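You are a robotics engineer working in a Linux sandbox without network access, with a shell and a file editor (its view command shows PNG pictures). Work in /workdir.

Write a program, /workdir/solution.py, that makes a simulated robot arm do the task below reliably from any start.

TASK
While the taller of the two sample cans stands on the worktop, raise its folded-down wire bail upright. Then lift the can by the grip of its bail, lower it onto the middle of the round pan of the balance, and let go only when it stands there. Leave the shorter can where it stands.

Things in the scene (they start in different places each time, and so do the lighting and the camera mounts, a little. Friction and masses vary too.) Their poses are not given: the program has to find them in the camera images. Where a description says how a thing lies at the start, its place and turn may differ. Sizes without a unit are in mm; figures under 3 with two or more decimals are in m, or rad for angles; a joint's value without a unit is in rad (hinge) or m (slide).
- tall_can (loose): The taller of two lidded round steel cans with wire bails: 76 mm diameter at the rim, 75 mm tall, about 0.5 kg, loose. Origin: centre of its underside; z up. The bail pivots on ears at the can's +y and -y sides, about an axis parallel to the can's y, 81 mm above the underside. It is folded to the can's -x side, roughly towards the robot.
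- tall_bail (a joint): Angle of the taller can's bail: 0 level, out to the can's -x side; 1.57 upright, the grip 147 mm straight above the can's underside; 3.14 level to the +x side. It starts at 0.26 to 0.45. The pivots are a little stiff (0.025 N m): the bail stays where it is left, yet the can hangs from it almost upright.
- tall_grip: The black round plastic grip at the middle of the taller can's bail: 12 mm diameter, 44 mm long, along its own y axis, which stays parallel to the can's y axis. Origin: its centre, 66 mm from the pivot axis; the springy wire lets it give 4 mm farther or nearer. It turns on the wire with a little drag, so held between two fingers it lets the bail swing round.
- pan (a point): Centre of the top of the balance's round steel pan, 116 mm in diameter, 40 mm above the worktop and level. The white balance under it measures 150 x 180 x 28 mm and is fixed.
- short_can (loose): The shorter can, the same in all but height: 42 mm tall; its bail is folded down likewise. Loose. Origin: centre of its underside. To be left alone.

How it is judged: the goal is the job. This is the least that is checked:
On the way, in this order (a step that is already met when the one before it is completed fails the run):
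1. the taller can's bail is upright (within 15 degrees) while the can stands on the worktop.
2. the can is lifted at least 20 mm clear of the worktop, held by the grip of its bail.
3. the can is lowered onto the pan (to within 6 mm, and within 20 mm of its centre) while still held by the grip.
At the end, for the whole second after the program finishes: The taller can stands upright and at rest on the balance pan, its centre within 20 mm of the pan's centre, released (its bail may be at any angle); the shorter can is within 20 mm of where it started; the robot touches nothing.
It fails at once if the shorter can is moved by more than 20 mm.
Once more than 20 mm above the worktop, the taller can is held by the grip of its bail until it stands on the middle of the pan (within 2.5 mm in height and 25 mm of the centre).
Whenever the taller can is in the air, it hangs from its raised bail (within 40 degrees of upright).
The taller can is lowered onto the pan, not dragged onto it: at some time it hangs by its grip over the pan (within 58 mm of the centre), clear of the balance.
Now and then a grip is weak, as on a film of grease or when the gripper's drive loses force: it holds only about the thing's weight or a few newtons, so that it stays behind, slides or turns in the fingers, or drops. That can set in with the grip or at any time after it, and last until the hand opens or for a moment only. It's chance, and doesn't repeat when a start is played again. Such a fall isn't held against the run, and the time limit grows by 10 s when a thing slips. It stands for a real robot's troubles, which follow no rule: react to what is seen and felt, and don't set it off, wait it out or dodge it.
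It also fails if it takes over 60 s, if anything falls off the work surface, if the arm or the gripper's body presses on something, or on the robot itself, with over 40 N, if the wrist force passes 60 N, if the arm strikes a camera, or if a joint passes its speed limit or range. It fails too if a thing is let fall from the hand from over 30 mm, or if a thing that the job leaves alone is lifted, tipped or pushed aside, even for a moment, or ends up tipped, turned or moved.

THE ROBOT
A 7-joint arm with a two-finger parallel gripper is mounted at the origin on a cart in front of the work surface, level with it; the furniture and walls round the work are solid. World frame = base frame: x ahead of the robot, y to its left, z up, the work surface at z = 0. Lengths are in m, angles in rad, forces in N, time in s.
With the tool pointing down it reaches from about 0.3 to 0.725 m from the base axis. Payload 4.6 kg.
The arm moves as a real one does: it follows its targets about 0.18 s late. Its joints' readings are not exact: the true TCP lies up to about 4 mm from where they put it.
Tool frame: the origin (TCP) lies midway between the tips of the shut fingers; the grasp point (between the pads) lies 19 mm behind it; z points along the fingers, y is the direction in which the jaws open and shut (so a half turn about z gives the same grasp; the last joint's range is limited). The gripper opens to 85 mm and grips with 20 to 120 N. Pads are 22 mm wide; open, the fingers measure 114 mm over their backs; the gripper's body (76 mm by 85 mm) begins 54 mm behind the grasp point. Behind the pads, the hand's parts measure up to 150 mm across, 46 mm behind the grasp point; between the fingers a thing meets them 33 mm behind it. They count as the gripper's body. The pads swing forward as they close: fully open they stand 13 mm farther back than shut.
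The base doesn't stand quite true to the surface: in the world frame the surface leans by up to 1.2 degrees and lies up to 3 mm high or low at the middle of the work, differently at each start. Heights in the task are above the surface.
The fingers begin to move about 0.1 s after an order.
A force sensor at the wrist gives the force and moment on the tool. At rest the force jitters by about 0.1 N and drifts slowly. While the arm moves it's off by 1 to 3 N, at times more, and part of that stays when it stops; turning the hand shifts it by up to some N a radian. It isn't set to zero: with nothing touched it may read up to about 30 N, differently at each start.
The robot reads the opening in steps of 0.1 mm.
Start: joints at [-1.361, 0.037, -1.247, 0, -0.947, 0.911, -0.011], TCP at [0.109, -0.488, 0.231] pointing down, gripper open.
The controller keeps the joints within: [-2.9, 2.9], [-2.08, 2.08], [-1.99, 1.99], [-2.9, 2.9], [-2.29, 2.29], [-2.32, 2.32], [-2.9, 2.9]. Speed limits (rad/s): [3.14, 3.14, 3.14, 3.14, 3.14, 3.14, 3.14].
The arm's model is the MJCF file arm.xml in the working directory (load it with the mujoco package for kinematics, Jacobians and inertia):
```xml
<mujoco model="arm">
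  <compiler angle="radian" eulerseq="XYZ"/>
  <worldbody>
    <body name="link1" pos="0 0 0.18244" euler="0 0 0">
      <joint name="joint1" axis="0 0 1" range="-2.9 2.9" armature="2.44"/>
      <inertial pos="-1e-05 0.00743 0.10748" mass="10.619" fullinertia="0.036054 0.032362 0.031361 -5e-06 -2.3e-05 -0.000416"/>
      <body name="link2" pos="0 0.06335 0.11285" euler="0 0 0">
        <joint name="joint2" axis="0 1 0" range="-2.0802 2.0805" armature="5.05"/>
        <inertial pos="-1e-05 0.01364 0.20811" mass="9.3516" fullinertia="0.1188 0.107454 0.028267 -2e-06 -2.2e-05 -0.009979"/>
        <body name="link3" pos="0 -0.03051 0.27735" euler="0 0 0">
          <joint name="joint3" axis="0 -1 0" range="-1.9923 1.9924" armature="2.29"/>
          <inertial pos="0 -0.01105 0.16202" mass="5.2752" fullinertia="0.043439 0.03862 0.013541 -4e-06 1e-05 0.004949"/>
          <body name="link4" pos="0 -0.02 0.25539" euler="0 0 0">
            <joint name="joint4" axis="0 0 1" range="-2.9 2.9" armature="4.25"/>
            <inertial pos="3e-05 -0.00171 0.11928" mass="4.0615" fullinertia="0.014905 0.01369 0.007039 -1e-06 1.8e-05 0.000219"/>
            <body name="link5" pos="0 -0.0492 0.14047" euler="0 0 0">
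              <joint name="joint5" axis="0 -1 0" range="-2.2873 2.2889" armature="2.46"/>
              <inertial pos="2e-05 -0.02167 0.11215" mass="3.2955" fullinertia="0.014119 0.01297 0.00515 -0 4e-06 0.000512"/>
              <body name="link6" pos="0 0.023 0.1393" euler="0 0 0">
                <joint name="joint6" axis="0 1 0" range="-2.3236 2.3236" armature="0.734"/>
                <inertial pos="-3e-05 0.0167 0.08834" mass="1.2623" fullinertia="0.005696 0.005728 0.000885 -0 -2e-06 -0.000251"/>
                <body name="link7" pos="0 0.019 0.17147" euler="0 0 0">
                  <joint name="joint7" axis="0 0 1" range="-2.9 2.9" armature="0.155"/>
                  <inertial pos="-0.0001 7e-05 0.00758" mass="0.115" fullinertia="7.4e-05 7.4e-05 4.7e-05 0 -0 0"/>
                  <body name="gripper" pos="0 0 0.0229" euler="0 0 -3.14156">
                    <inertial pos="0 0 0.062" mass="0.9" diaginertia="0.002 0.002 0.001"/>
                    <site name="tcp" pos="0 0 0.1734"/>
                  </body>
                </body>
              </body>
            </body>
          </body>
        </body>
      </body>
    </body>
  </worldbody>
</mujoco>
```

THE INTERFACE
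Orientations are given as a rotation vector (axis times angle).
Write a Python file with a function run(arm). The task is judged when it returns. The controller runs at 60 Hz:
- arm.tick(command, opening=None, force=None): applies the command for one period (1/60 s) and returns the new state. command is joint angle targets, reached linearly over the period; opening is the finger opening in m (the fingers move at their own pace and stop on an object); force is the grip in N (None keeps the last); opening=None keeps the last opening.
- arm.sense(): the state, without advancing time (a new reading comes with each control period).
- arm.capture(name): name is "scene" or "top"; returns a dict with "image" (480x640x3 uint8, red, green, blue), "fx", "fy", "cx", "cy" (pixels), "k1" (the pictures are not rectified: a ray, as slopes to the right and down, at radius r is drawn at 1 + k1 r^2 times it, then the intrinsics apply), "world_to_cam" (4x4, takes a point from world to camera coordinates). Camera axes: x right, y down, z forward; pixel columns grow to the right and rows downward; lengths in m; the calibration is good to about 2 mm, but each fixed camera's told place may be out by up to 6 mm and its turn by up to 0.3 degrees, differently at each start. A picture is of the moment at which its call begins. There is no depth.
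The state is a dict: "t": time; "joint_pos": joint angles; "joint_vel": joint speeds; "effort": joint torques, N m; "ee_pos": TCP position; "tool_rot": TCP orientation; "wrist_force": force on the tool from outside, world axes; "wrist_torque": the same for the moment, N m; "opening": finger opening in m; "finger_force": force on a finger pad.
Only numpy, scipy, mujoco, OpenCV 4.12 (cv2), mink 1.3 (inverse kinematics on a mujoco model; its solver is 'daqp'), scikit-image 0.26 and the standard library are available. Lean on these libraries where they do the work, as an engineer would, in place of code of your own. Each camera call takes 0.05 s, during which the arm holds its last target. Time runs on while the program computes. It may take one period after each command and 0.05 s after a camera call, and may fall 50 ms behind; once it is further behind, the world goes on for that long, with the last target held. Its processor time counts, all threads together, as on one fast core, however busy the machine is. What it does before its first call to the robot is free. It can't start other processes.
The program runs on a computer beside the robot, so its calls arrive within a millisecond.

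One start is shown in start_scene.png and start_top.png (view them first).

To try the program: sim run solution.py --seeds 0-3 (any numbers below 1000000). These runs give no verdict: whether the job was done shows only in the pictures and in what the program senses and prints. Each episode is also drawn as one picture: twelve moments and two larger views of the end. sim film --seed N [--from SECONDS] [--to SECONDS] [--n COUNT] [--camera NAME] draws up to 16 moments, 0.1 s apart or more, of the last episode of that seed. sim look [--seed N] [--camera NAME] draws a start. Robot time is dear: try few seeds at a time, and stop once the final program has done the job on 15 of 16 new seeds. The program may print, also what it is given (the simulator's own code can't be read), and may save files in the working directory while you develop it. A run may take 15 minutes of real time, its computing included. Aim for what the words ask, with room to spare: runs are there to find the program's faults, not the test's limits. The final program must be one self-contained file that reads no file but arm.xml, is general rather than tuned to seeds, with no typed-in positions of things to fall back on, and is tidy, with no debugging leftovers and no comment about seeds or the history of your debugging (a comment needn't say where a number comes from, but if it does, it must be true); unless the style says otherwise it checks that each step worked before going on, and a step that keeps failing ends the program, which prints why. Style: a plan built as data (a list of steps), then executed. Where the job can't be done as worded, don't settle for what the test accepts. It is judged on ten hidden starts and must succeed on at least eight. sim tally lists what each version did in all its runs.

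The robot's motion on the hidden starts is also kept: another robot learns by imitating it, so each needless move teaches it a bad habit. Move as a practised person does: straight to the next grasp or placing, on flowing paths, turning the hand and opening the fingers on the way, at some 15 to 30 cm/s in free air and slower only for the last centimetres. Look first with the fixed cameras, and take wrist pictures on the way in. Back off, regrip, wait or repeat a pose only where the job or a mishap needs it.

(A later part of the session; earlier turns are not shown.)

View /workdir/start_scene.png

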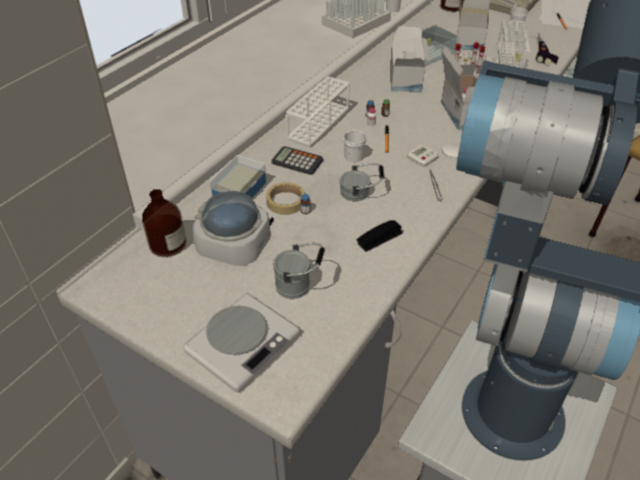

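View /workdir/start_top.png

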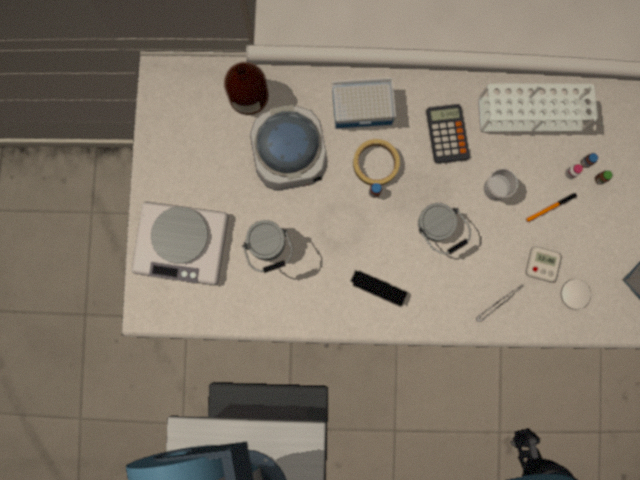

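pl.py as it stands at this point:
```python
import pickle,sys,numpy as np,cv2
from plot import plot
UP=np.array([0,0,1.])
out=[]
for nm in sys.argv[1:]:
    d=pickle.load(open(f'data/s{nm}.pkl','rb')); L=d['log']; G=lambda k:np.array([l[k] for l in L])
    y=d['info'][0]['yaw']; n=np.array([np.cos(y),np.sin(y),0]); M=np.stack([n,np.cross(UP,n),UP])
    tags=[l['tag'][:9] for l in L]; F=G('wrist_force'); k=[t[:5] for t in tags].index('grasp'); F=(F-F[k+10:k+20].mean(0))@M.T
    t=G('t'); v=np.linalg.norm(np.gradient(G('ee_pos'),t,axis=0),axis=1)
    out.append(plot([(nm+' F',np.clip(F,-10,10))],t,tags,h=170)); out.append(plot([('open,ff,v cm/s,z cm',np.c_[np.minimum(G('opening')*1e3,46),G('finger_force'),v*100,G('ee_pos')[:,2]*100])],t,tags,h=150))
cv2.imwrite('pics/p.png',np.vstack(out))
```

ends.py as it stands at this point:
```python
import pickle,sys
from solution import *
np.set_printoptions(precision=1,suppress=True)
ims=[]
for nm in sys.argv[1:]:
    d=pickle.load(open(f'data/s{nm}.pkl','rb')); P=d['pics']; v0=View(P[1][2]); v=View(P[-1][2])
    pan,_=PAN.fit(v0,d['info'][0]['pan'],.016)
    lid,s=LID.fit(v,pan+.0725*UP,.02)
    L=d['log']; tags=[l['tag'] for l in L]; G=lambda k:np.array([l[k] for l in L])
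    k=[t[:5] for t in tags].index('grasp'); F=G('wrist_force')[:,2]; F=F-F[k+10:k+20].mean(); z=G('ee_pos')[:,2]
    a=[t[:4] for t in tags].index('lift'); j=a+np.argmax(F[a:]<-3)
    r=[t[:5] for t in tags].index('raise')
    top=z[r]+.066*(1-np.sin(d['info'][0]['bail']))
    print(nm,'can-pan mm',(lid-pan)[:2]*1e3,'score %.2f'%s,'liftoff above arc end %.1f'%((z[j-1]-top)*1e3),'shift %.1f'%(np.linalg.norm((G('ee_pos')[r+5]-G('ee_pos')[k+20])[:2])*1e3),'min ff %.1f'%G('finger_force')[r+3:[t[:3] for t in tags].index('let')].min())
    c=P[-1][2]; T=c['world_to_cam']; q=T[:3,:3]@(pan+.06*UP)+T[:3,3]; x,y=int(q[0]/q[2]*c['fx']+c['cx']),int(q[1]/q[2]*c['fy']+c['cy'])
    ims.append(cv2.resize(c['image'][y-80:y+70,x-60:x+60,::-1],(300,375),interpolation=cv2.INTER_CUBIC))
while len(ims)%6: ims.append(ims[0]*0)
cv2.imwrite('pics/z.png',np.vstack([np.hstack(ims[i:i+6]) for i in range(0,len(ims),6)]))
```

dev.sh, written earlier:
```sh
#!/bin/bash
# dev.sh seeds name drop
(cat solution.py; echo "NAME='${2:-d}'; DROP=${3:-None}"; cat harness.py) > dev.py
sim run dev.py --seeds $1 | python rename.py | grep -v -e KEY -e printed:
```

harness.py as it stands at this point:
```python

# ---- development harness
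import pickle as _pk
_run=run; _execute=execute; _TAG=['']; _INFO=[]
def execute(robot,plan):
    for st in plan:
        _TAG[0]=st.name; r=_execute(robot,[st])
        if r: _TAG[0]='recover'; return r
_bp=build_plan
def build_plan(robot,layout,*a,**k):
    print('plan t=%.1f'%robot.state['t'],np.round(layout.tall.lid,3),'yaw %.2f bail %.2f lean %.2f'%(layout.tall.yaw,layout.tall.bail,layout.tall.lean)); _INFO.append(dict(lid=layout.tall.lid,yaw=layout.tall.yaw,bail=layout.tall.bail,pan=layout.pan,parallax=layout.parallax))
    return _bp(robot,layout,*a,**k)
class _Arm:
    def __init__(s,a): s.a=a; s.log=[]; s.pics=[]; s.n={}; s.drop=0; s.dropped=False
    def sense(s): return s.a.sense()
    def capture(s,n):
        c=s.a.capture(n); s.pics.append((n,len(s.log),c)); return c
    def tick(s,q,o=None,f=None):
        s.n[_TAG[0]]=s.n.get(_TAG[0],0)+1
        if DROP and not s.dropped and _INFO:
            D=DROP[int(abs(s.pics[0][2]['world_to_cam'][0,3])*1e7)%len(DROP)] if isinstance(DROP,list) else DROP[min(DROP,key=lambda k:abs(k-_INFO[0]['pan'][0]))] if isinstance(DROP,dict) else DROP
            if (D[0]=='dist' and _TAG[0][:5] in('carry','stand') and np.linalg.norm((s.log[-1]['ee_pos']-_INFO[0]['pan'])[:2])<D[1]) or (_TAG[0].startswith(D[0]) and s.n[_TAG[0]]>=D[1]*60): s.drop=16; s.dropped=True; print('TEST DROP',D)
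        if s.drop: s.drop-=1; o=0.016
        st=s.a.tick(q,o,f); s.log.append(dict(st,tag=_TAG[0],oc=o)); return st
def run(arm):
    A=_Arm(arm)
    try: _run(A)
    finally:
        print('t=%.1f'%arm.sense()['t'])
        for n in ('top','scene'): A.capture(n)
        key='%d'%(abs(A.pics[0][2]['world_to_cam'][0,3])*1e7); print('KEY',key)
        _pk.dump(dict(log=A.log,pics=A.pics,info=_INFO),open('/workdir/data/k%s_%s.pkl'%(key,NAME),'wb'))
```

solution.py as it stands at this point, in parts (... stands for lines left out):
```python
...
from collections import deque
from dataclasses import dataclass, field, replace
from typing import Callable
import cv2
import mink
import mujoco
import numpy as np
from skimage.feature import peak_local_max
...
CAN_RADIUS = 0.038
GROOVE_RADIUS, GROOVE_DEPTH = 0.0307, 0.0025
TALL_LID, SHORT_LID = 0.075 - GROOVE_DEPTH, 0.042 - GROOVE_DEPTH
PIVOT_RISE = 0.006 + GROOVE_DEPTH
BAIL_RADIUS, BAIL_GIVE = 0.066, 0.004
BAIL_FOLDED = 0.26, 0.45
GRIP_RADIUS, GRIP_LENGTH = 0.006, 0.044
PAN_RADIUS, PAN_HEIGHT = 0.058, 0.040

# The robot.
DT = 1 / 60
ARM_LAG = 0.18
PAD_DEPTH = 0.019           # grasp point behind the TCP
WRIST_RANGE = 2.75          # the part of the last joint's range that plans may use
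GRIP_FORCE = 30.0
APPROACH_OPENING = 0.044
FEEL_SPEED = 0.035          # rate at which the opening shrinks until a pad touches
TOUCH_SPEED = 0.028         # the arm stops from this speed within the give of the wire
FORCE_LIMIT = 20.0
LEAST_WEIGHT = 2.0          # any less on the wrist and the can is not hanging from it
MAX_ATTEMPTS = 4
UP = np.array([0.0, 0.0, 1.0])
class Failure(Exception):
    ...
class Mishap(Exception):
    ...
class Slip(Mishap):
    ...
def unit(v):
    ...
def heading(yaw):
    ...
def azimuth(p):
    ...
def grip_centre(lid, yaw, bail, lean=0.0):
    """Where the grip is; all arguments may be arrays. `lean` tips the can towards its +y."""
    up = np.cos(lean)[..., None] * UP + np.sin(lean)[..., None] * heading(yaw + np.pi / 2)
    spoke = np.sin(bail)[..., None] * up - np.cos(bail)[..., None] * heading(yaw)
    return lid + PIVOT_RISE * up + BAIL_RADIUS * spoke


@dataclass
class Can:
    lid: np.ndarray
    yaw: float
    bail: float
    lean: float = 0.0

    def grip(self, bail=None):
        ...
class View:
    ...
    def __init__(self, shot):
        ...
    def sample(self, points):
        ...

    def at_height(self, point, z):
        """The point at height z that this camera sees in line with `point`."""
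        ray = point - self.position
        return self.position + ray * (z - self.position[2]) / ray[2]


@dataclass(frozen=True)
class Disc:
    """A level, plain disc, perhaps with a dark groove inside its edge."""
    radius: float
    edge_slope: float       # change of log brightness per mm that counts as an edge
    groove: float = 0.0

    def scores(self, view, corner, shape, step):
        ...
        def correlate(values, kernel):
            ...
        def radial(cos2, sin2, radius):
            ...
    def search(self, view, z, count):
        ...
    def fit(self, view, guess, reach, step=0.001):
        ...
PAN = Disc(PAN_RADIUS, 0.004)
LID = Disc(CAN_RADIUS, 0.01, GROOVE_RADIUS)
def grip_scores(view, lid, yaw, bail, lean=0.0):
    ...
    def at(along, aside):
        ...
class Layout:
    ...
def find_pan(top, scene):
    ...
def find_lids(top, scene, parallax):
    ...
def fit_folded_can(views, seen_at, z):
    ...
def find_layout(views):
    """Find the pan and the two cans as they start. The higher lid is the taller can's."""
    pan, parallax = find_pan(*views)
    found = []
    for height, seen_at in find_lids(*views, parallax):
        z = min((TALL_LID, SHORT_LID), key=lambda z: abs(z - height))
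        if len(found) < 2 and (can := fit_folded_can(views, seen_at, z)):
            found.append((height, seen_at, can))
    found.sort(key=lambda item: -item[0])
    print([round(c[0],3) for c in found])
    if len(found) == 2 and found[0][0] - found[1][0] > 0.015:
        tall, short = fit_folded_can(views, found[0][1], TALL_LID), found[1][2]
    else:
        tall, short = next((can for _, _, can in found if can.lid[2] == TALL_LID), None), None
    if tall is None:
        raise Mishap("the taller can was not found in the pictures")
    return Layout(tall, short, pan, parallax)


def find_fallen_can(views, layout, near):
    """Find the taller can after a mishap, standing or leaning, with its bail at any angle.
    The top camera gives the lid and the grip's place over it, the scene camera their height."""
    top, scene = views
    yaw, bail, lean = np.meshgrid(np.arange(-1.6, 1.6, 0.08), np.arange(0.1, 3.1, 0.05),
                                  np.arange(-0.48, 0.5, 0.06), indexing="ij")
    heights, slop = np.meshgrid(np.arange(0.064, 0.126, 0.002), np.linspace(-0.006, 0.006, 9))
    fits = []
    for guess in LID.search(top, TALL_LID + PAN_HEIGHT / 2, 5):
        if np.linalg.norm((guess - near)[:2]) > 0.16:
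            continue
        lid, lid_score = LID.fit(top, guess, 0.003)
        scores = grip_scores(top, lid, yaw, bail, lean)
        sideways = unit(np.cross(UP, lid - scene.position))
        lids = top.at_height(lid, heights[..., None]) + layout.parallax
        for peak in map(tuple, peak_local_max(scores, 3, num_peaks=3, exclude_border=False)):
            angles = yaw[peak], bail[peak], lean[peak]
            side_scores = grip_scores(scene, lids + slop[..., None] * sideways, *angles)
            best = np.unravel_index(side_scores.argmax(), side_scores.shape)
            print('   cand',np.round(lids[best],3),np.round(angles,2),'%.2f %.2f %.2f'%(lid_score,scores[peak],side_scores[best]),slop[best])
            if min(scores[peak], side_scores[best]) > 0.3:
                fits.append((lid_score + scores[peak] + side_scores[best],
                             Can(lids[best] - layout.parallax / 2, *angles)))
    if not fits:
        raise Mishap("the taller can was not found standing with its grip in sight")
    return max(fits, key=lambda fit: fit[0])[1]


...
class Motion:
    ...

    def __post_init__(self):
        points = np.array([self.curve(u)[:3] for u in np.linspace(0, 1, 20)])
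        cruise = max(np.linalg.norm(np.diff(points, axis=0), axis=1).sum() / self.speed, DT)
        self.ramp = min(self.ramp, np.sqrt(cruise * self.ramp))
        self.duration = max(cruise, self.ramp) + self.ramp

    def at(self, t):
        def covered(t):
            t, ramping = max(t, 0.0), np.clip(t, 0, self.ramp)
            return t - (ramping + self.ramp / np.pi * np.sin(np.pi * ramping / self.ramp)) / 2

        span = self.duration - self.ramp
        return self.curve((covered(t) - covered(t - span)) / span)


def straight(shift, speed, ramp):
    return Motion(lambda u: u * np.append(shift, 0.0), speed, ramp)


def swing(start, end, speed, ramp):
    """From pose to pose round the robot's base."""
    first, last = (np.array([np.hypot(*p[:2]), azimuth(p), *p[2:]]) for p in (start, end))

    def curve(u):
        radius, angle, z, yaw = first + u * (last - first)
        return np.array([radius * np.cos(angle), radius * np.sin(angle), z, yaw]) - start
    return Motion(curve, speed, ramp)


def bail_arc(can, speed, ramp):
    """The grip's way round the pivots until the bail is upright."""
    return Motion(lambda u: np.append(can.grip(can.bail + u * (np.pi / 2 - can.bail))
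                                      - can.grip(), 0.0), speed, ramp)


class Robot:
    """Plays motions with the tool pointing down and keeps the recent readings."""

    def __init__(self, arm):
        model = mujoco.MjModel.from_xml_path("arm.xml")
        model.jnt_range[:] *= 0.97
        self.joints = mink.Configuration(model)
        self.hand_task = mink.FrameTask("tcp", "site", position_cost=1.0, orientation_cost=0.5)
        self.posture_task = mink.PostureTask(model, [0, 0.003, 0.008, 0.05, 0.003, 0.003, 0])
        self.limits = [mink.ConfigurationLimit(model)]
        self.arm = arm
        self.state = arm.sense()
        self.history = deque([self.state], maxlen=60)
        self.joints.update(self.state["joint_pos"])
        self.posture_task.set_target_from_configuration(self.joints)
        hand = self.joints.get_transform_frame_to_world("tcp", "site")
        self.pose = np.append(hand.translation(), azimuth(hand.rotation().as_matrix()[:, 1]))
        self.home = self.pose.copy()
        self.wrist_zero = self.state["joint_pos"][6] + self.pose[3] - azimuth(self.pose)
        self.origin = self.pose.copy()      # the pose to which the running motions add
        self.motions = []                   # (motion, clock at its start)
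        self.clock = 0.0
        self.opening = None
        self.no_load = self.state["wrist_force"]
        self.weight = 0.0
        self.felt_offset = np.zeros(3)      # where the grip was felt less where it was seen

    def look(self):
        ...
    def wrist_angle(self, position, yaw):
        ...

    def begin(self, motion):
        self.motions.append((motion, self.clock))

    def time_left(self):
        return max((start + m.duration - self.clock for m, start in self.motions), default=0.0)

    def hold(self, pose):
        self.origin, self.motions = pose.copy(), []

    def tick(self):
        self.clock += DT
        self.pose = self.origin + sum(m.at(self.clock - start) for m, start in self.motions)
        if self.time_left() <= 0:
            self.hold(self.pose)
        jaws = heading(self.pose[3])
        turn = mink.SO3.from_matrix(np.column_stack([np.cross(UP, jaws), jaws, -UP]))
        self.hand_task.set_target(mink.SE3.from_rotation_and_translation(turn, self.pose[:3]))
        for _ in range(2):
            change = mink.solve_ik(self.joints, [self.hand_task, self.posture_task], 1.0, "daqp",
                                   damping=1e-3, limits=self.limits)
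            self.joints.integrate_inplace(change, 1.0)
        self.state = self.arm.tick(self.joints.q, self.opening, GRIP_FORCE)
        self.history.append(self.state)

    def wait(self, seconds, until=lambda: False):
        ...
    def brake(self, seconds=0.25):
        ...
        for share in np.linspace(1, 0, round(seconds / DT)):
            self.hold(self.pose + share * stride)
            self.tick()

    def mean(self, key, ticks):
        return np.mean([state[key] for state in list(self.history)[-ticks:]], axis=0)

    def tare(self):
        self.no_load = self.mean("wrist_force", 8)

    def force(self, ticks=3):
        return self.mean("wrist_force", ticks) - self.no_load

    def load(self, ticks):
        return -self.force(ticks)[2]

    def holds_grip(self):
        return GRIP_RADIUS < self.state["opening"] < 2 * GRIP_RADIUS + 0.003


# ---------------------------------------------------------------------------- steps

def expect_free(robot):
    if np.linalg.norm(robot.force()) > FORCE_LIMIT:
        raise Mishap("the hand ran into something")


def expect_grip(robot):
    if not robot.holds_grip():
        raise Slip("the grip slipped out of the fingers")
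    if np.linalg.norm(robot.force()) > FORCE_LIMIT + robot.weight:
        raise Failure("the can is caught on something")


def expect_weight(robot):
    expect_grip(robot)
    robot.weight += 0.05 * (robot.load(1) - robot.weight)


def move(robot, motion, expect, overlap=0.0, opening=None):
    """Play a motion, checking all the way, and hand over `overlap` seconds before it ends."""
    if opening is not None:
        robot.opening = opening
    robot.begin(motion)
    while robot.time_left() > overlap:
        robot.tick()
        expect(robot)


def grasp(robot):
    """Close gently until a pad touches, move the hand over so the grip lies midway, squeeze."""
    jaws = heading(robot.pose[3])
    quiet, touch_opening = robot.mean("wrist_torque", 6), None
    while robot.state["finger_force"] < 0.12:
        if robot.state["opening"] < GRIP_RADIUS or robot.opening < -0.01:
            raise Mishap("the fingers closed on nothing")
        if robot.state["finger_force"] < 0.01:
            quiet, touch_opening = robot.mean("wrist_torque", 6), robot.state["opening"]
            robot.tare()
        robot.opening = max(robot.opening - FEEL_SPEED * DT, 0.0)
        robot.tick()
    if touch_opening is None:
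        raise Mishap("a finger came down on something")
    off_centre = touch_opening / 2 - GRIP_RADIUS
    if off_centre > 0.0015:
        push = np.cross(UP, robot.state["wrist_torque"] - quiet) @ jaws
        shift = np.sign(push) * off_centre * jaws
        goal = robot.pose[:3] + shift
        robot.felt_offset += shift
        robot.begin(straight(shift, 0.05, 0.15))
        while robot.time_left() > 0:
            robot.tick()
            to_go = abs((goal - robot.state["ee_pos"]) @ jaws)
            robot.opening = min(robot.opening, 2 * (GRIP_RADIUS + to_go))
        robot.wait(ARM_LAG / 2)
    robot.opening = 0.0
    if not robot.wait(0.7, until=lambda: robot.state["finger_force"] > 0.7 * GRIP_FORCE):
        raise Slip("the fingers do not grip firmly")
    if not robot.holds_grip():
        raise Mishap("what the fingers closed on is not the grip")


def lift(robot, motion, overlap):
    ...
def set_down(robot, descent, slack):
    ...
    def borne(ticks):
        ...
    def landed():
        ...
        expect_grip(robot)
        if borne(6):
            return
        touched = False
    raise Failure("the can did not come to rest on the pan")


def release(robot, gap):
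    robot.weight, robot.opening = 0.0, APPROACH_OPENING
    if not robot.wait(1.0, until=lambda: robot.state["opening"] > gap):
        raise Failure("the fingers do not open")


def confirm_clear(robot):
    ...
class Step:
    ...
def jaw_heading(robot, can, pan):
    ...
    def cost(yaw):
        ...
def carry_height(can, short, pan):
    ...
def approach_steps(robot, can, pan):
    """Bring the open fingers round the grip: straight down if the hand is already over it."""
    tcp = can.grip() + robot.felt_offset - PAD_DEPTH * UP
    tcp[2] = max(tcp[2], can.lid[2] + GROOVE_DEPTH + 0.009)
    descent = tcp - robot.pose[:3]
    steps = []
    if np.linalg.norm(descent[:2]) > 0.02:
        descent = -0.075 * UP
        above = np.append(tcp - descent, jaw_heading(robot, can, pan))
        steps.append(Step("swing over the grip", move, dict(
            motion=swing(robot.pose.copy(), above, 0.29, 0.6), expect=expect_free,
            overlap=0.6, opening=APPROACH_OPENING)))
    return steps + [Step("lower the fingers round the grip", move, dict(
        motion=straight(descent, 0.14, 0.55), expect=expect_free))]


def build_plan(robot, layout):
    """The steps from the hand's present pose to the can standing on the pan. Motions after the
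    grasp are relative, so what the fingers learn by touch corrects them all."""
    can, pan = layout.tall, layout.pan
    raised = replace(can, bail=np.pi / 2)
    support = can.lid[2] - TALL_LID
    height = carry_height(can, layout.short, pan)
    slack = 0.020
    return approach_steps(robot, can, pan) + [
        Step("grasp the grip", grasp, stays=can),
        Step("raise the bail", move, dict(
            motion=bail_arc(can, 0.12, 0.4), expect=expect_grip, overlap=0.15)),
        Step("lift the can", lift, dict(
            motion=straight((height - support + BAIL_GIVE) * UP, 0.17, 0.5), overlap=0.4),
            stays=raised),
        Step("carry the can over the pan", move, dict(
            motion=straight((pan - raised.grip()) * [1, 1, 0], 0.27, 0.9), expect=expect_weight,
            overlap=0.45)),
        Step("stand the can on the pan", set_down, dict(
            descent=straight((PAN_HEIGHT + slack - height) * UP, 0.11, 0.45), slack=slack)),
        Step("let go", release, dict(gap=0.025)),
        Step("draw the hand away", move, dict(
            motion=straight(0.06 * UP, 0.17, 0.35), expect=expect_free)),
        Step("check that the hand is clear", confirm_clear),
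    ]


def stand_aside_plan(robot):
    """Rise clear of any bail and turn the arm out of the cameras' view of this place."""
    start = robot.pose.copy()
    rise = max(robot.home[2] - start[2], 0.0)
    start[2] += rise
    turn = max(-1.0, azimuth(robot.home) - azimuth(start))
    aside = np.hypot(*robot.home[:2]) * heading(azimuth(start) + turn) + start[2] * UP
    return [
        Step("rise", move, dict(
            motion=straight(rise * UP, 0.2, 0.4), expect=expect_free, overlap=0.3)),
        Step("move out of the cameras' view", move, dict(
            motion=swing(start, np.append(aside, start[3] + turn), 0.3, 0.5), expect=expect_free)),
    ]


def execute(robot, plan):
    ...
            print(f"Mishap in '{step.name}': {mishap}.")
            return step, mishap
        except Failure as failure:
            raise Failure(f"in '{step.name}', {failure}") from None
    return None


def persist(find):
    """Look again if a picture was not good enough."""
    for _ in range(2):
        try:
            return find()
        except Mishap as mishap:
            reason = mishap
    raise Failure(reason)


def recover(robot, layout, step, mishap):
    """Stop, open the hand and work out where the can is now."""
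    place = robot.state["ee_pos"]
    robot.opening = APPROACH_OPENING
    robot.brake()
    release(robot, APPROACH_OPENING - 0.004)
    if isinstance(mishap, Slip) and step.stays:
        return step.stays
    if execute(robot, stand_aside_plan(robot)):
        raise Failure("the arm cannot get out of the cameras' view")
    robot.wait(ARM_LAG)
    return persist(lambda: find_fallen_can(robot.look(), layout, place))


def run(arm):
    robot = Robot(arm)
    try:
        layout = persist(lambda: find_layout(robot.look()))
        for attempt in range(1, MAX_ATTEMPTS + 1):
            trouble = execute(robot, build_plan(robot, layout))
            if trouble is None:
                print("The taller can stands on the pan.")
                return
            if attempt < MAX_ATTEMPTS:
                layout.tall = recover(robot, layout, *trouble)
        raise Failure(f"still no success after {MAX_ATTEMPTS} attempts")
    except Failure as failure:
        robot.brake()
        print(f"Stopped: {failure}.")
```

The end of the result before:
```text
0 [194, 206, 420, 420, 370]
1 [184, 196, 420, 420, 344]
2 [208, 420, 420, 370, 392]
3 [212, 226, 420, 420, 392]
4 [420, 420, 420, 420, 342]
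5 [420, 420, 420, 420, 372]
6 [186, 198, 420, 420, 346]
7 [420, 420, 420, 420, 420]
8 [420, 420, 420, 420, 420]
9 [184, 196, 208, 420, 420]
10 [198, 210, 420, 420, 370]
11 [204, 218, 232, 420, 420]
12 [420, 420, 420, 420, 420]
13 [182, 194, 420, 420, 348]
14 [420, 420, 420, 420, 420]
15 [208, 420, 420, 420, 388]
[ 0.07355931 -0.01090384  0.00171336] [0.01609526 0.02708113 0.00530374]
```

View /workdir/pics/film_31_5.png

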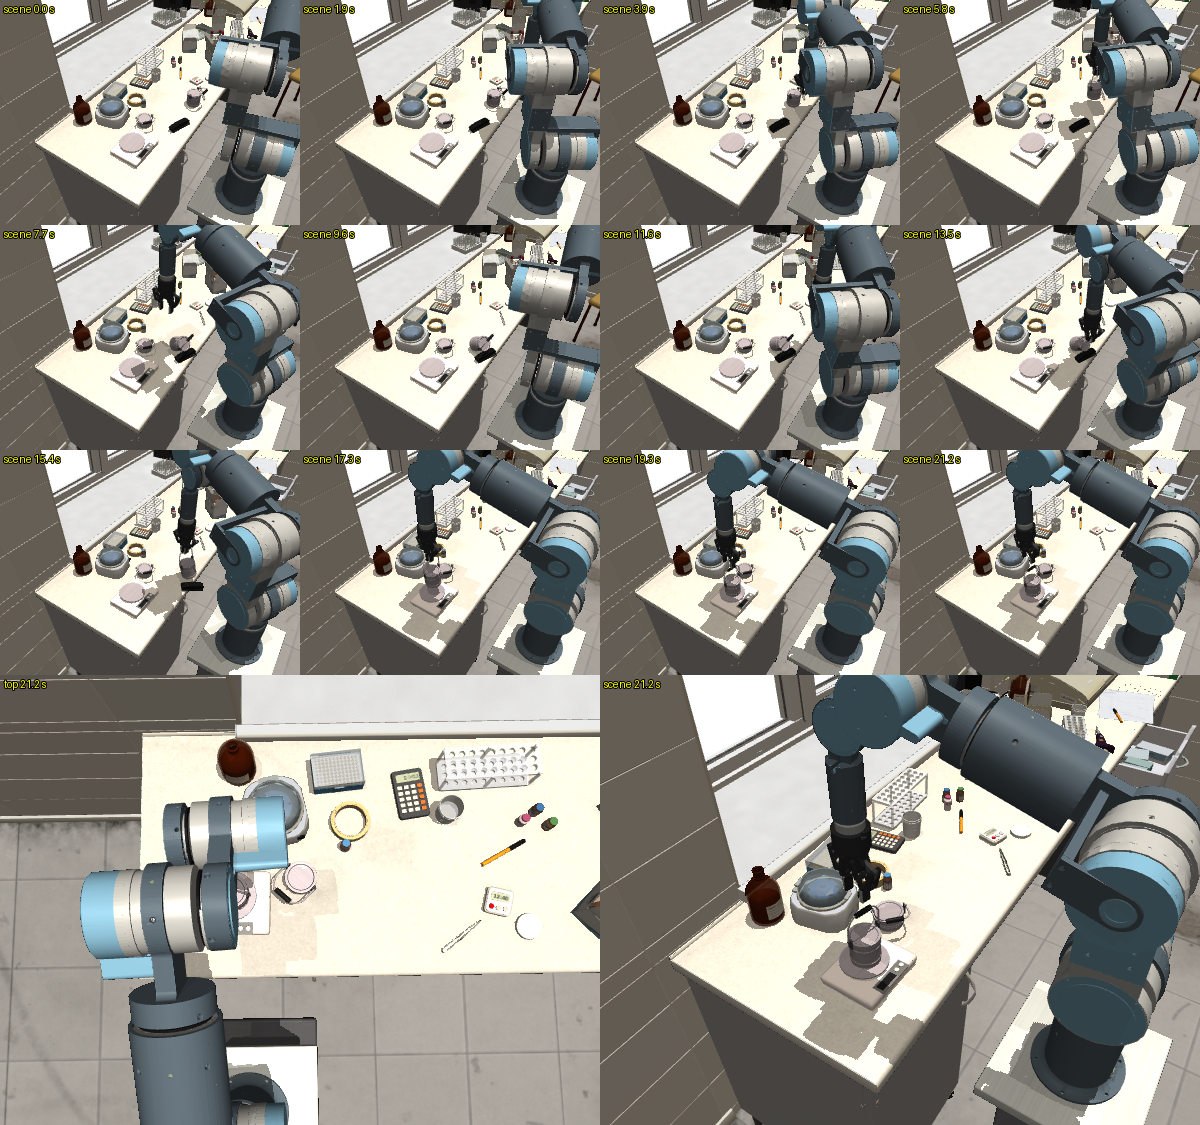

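```bash
cd /workdir; python - <<'E'
s=open('solution.py').read()
def rep(a,b):
    global s
    assert s.count(a)>=1,a
    s=s.replace(a,b)
def between(a,b,new):
    global s
    i=s.index(a); j=s.index(b,i) if b else len(s); s=s[:i]+new+s[j:]
rep("    print([round(c[0],3) for c in found])\n","")
between("            print('   cand'","            if min(scores[peak]","")
rep("PAN_RADIUS, PAN_HEIGHT = 0.058, 0.040\n","PAN_RADIUS, PAN_HEIGHT = 0.058, 0.040\nHANG_LENGTH = 0.11          # from the grip down to the middle of the hanging can\n")
rep("[:2]) > 0.16:","[:2]) > 0.25:")
rep('''        lids = top.at_height(lid, heights[..., None]) + layout.parallax
''','''        lids = top.at_height(lid, heights[..., None]) + layout.parallax
        on_short = layout.short and np.linalg.norm((lid - layout.short.lid)[:2]) < 0.03
        possible = heights > (0.1 if on_short else 0.0)
''')
rep("side_scores = grip_scores(scene, lids + slop[..., None] * sideways, *angles)","side_scores = possible * grip_scores(scene, lids + slop[..., None] * sideways, *angles)")
between("@dataclass\nclass Motion","    def at(self, t)",'''def as_pose(position, yaw=0.0, roll=0.0):
    """A pose of the hand, or a change of it: the TCP's place with the tool pointing down, the
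    heading of the jaws, and a roll about the line between the pads."""
    return np.array([*position, yaw, roll])


@dataclass
class Motion:
    """A change of the hand's pose along a curve. It speeds up and slows down smoothly, so
    motions that overlap in time add up to one flowing path."""
    curve: Callable         # share of the way, 0 to 1 -> change of pose so far
    speed: float
    ramp: float             # time taken to reach that speed

    def __post_init__(self):
        points = [self.curve(u) * [1, 1, 1, 0, HANG_LENGTH] for u in np.linspace(0, 1, 20)]
        cruise = max(np.linalg.norm(np.diff(points, axis=0), axis=1).sum() / self.speed, DT)
        self.ramp = min(self.ramp, np.sqrt(cruise * self.ramp))
        self.duration = max(cruise, self.ramp) + self.ramp

''')
rep("u * np.append(shift, 0.0)","u * as_pose(shift)")
rep('''        radius, angle, z, yaw = first + u * (last - first)
        return np.array([radius * np.cos(angle), radius * np.sin(angle), z, yaw]) - start''','''        radius, angle, *rest = first + u * (last - first)
        return np.array([radius * np.cos(angle), radius * np.sin(angle), *rest]) - start''')
between("    return Motion(lambda u: np.append(can.grip(","class Robot",'''    def curve(u):
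        return as_pose(can.grip(can.bail + u * (np.pi / 2 - can.bail)) - can.grip())
    return Motion(curve, speed, ramp)


''')
rep("self.pose = np.append(hand.translation(),","self.pose = as_pose(hand.translation(),")
rep('''        turn = mink.SO3.from_matrix(np.column_stack([np.cross(UP, jaws), jaws, -UP]))
        self.hand_task.set_target(mink.SE3.from_rotation_and_translation(turn, self.pose[:3]))
''','''        down = np.sin(self.pose[4]) * np.cross(UP, jaws) - np.cos(self.pose[4]) * UP
        turn = mink.SO3.from_matrix(np.column_stack([np.cross(jaws, down), jaws, down]))
        tcp = self.pose[:3] + PAD_DEPTH * (UP + down)
        self.hand_task.set_target(mink.SE3.from_rotation_and_translation(turn, tcp))
''')
rep('''        self.no_load = self.state["wrist_force"]
''','''        self.tare()
''')
between("    def tare(self)","def expect_weight",'''    def tare(self):
        self.zero_force = self.mean("wrist_force", 8)
        self.zero_moment = self.mean("wrist_torque", 8)

    def force(self, ticks=3):
        return self.mean("wrist_force", ticks) - self.zero_force

    def moment(self, ticks):
        return self.mean("wrist_torque", ticks) - self.zero_moment

    def load(self, ticks):
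        return -self.force(ticks)[2]

    def holds_grip(self):
        return (GRIP_RADIUS < self.state["opening"] < 2 * GRIP_RADIUS + 0.003
                and self.mean("finger_force", 4) > 0.2)

    def grips_firmly(self):
        return self.state["finger_force"] > 0.6 * GRIP_FORCE


# ---------------------------------------------------------------------------- steps

def expect_free(robot):
    if np.linalg.norm(robot.force()) > FORCE_LIMIT:
        raise Mishap("the hand ran into something")


def expect_grip(robot):
    if not robot.holds_grip():
        raise Slip("the grip slipped out of the fingers")


''')
between("def expect_weight","def move",'''def expect_hanging(robot):
    expect_grip(robot)
    if np.linalg.norm(robot.force()) > FORCE_LIMIT:
        raise Failure("the can is caught on something")
    robot.weight += 0.05 * (robot.load(1) - robot.weight)


''')
rep("expect=expect_weight","expect=expect_hanging")
between("def grasp(","def release",'''def feel_for_grip(robot):
    """Close gently until a pad touches. Returns how far the grip lies from midway between them."""
    opening = None
    for _ in range(round((APPROACH_OPENING / FEEL_SPEED + 0.3) / DT)):
        if robot.state["finger_force"] > 0.12 or robot.state["opening"] < GRIP_RADIUS:
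            break
        if robot.state["finger_force"] < 0.01:
            opening = robot.state["opening"]
            robot.tare()
        robot.opening = max(robot.opening - FEEL_SPEED * DT, 0.0)
        robot.tick()
    if opening is None or robot.state["finger_force"] <= 0.12:
        raise Mishap("the grip is not between the fingers")
    jaws = heading(robot.pose[3])
    side = np.sign(np.cross(UP, robot.moment(1)) @ jaws)
    return side * max(opening / 2 - GRIP_RADIUS, 0.0) * jaws


def grasp(robot):
    """Centre the hand on the grip, so that closing does not shove the bail, and squeeze."""
    offset = feel_for_grip(robot)
    if np.linalg.norm(offset) > 0.0015:
        goal = robot.pose[:3] + offset
        robot.felt_offset += offset
        robot.begin(straight(offset, 0.05, 0.15))
        for _ in range(round((robot.time_left() + ARM_LAG / 2) / DT)):
            robot.tick()
            to_go = abs((goal - robot.state["ee_pos"]) @ unit(offset))
            robot.opening = min(robot.opening, 2 * (GRIP_RADIUS + to_go))
    robot.opening = 0.0
    if not robot.wait(0.4, until=robot.grips_firmly):
        raise Slip("the fingers do not grip firmly")
    if not robot.holds_grip():
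        raise Mishap("what the fingers closed on is not the grip")


def raise_bail(robot, can, motion, overlap):
    """Follow the arc, giving way along the bail whenever the wire runs out of spring."""
    pivot = robot.pose[:3] + can.lid + PIVOT_RISE * UP - can.grip()

    def give_way(robot):
        expect_grip(robot)
        spoke = unit(robot.state["ee_pos"] - pivot)
        strain = robot.force() @ spoke
        if abs(strain) > 1.5 * FORCE_LIMIT:
            raise Mishap("the bail does not turn")
        if abs(strain) > 2.5:
            robot.origin[:3] += np.sign(strain) * TOUCH_SPEED * DT * spoke

    move(robot, motion, give_way, overlap)


def lift(robot, motion, overlap):
    """Rise until the can must be well off its support, and weigh it."""
    if not robot.grips_firmly():
        raise Slip("the fingers have gone slack")
    clear = robot.pose[2] + 0.030
    move(robot, motion, expect_grip, overlap)
    robot.wait(1.0, until=lambda: robot.state["ee_pos"][2] > clear or not robot.holds_grip())
    expect_grip(robot)
    robot.weight = robot.load(6)
    if robot.weight < LEAST_WEIGHT:
        raise Slip("the can stayed behind")


def level_can(robot):
    """A can picked up leaning stays so in the fingers: roll the hand until it hangs plumb."""
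    robot.wait(ARM_LAG + 0.25)
    expect_grip(robot)
    lever = robot.moment(10) @ heading(robot.pose[3]) / robot.load(10)
    roll = as_pose(np.zeros(3), roll=np.arcsin(np.clip(lever / HANG_LENGTH, -0.5, 0.5)))
    move(robot, Motion(lambda u: u * roll, 0.05, 0.5), expect_hanging)


def set_down(robot, descent, slack):
    """Come down briskly, then slowly through the last `slack` until the pan takes the weight."""
    def borne(ticks):
        expect_grip(robot)
        return robot.load(ticks) < 0.4 * robot.weight

    expected = robot.pose[2] + descent.curve(1.0)[2] - slack
    robot.begin(descent)
    touched = robot.wait(descent.duration - 0.3, until=lambda: borne(3))
    for _ in range(MAX_ATTEMPTS):
        if not touched:
            robot.begin(straight((expected - slack - robot.goal()[2]) * UP, TOUCH_SPEED, 0.3))
            if not robot.wait(robot.time_left() + ARM_LAG, until=lambda: borne(3)):
                break
        rest = robot.goal()
        rest[2] = robot.state["ee_pos"][2] - BAIL_GIVE / 2
        robot.hold(rest)
        robot.wait(ARM_LAG + 0.1, until=lambda: not robot.holds_grip())
        if borne(6):
            if rest[2] > expected + slack + PAD_DEPTH:
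                raise Mishap("the can rests on something higher than the pan")
            return
        touched = False
    raise Failure("the can did not come to rest on the pan")


''')
rep('''    def hold(self, pose):''','''    def goal(self):
        return self.origin + sum(m.curve(1.0) for m, _ in self.motions)

    def hold(self, pose):''')
rep("above = np.append(tcp - descent,","above = as_pose(tcp - descent,")
rep("np.append(aside, start[3] + turn)","as_pose(aside, start[3] + turn)")
rep('''        Step("raise the bail", move, dict(
            motion=bail_arc(can, 0.12, 0.4), expect=expect_grip, overlap=0.15)),''','''        Step("raise the bail", raise_bail, dict(
            can=can, motion=bail_arc(can, 0.12, 0.4), overlap=0.15)),''')
rep('''            overlap=0.45)),
''','''            overlap=0.0 if leaning else 0.45)),
        *([Step("level the can", level_can)] if leaning else []),
''')
rep("    slack = 0.020\n","    leaning = abs(can.lean) > 0.05\n    slack = 0.020\n")
between("def persist","def recover",'''def persist(robot, find):
    """Find something in the cameras' pictures, looking again if that fails."""
    for _ in range(3):
        try:
            return find(robot.look())
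        except Mishap as mishap:
            reason = mishap
        robot.wait(0.3)
    raise Failure(reason)


''')
rep("persist(lambda: find_fallen_can(robot.look(), layout, place))","persist(robot, lambda views: find_fallen_can(views, layout, place))")
rep("persist(lambda: find_layout(robot.look()))","persist(robot, find_layout)")
open('solution.py','w').write(s)
h=open('harness.py').read()
h=h.replace("    return _bp(robot,layout,*a,**k)","""    D=DROP[min(DROP,key=lambda k:abs(k-layout.pan[0]))] if isinstance(DROP,dict) else DROP
    if D and D[0]=='bail':
        c=layout.tall; g=c.grip(); c.bail+=D[1]; c.lid=c.lid+(g-c.grip())*[1,1,0]; print('TEST',D)
    if D and D[0]=='lean':
        layout.tall.lean=0.051; print('TEST',D)
    plan=_bp(robot,layout,*a,**k)
    if D and D[0]=='lean':
        mk=lambda r:Step('testroll',lambda robot:robot.begin(Motion(lambda u:u*as_pose(np.zeros(3),roll=r),.05,.4)))
        i=[s.name[:5] for s in plan].index('carry'); plan.insert(i,mk(-D[1])); plan.insert(0,mk(D[1]))
    return plan""")
open('harness.py','w').write(h)
E
./dev.sh 3-6 y "{.42:('bail',.13),.461:('lean',.2),.501:('bail',-.13),.586:('dist',.05)}"; python pl.py {3..6}_y; python ends.py {3..6}_y
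```

View /workdir/pics/p.png

View /workdir/pics/z.png

```text
seed 3: ran (11.63 s, 0.3 s of it while the program computed)
  peaks (forces smoothed over 0.04 s; joint_speed as a share of its limit): {'wrist_N': 6.69, 'joint_speed': 0.21}
    plan t=0.0 [ 0.381 -0.319  0.073] yaw 0.35 bail 0.37 lean 0.00
    TEST ('bail', 0.13)
    The taller can stands on the pan.
    t=10.1
seed 4: ran (13.82 s, 0.11 s of it while the program computed)
  peaks (forces smoothed over 0.04 s; joint_speed as a share of its limit): {'wrist_N': 5.63, 'joint_speed': 0.24}
    plan t=0.0 [ 0.482 -0.303  0.073] yaw 0.13 bail 0.36 lean 0.00
    TEST ('lean', 0.2)
    The taller can stands on the pan.
    t=12.4
seed 5: ran (11.92 s, 0.25 s of it while the program computed)
  peaks (forces smoothed over 0.04 s; joint_speed as a share of its limit): {'wrist_N': 7.4, 'joint_speed': 0.27}
    plan t=0.0 [ 0.406 -0.403  0.073] yaw -0.06 bail 0.43 lean 0.00
    TEST ('bail', -0.13)
    The taller can stands on the pan.
    t=10.4
seed 6: ran (20.59 s, 0.53 s of it while the program computed)
  peaks (forces smoothed over 0.04 s; joint_speed as a share of its limit): {'wrist_N': 6.99, 'joint_speed': 0.22}
    plan t=0.0 [ 0.505 -0.043  0.073] yaw 0.04 bail 0.37 lean 0.00
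    TEST DROP ('dist', 0.05)
    Mishap in 'stand the can on the pan': the grip slipped out of the fingers.
    plan t=10.7 [0.564 0.122 0.112] yaw 0.00 bail 1.75 lean 0.00
    The taller can stands on the pan.
    t=19.2
seed 3 drawn, picture: /workdir/pics/film_35_3.png
seed 4 drawn, picture: /workdir/pics/film_35_4.png
seed 5 drawn, picture: /workdir/pics/film_35_5.png
seed 6 drawn, picture: /workdir/pics/film_35_6.png
4 run
3_y can-pan mm [-1.9 -0.5] score 0.17 liftoff above arc end 1.1 shift 4.8 min ff 30.0
4_y can-pan mm [ -8.8 -15.3] score 0.10 liftoff above arc end 2.7 shift 0.1 min ff 29.1
5_y can-pan mm [5.9 0.1] score 0.32 liftoff above arc end 3.0 shift 3.4 min ff 29.0
6_y can-pan mm [2.3 2.3] score 0.26 liftoff above arc end 3.2 shift 5.3 min ff 0.0
```

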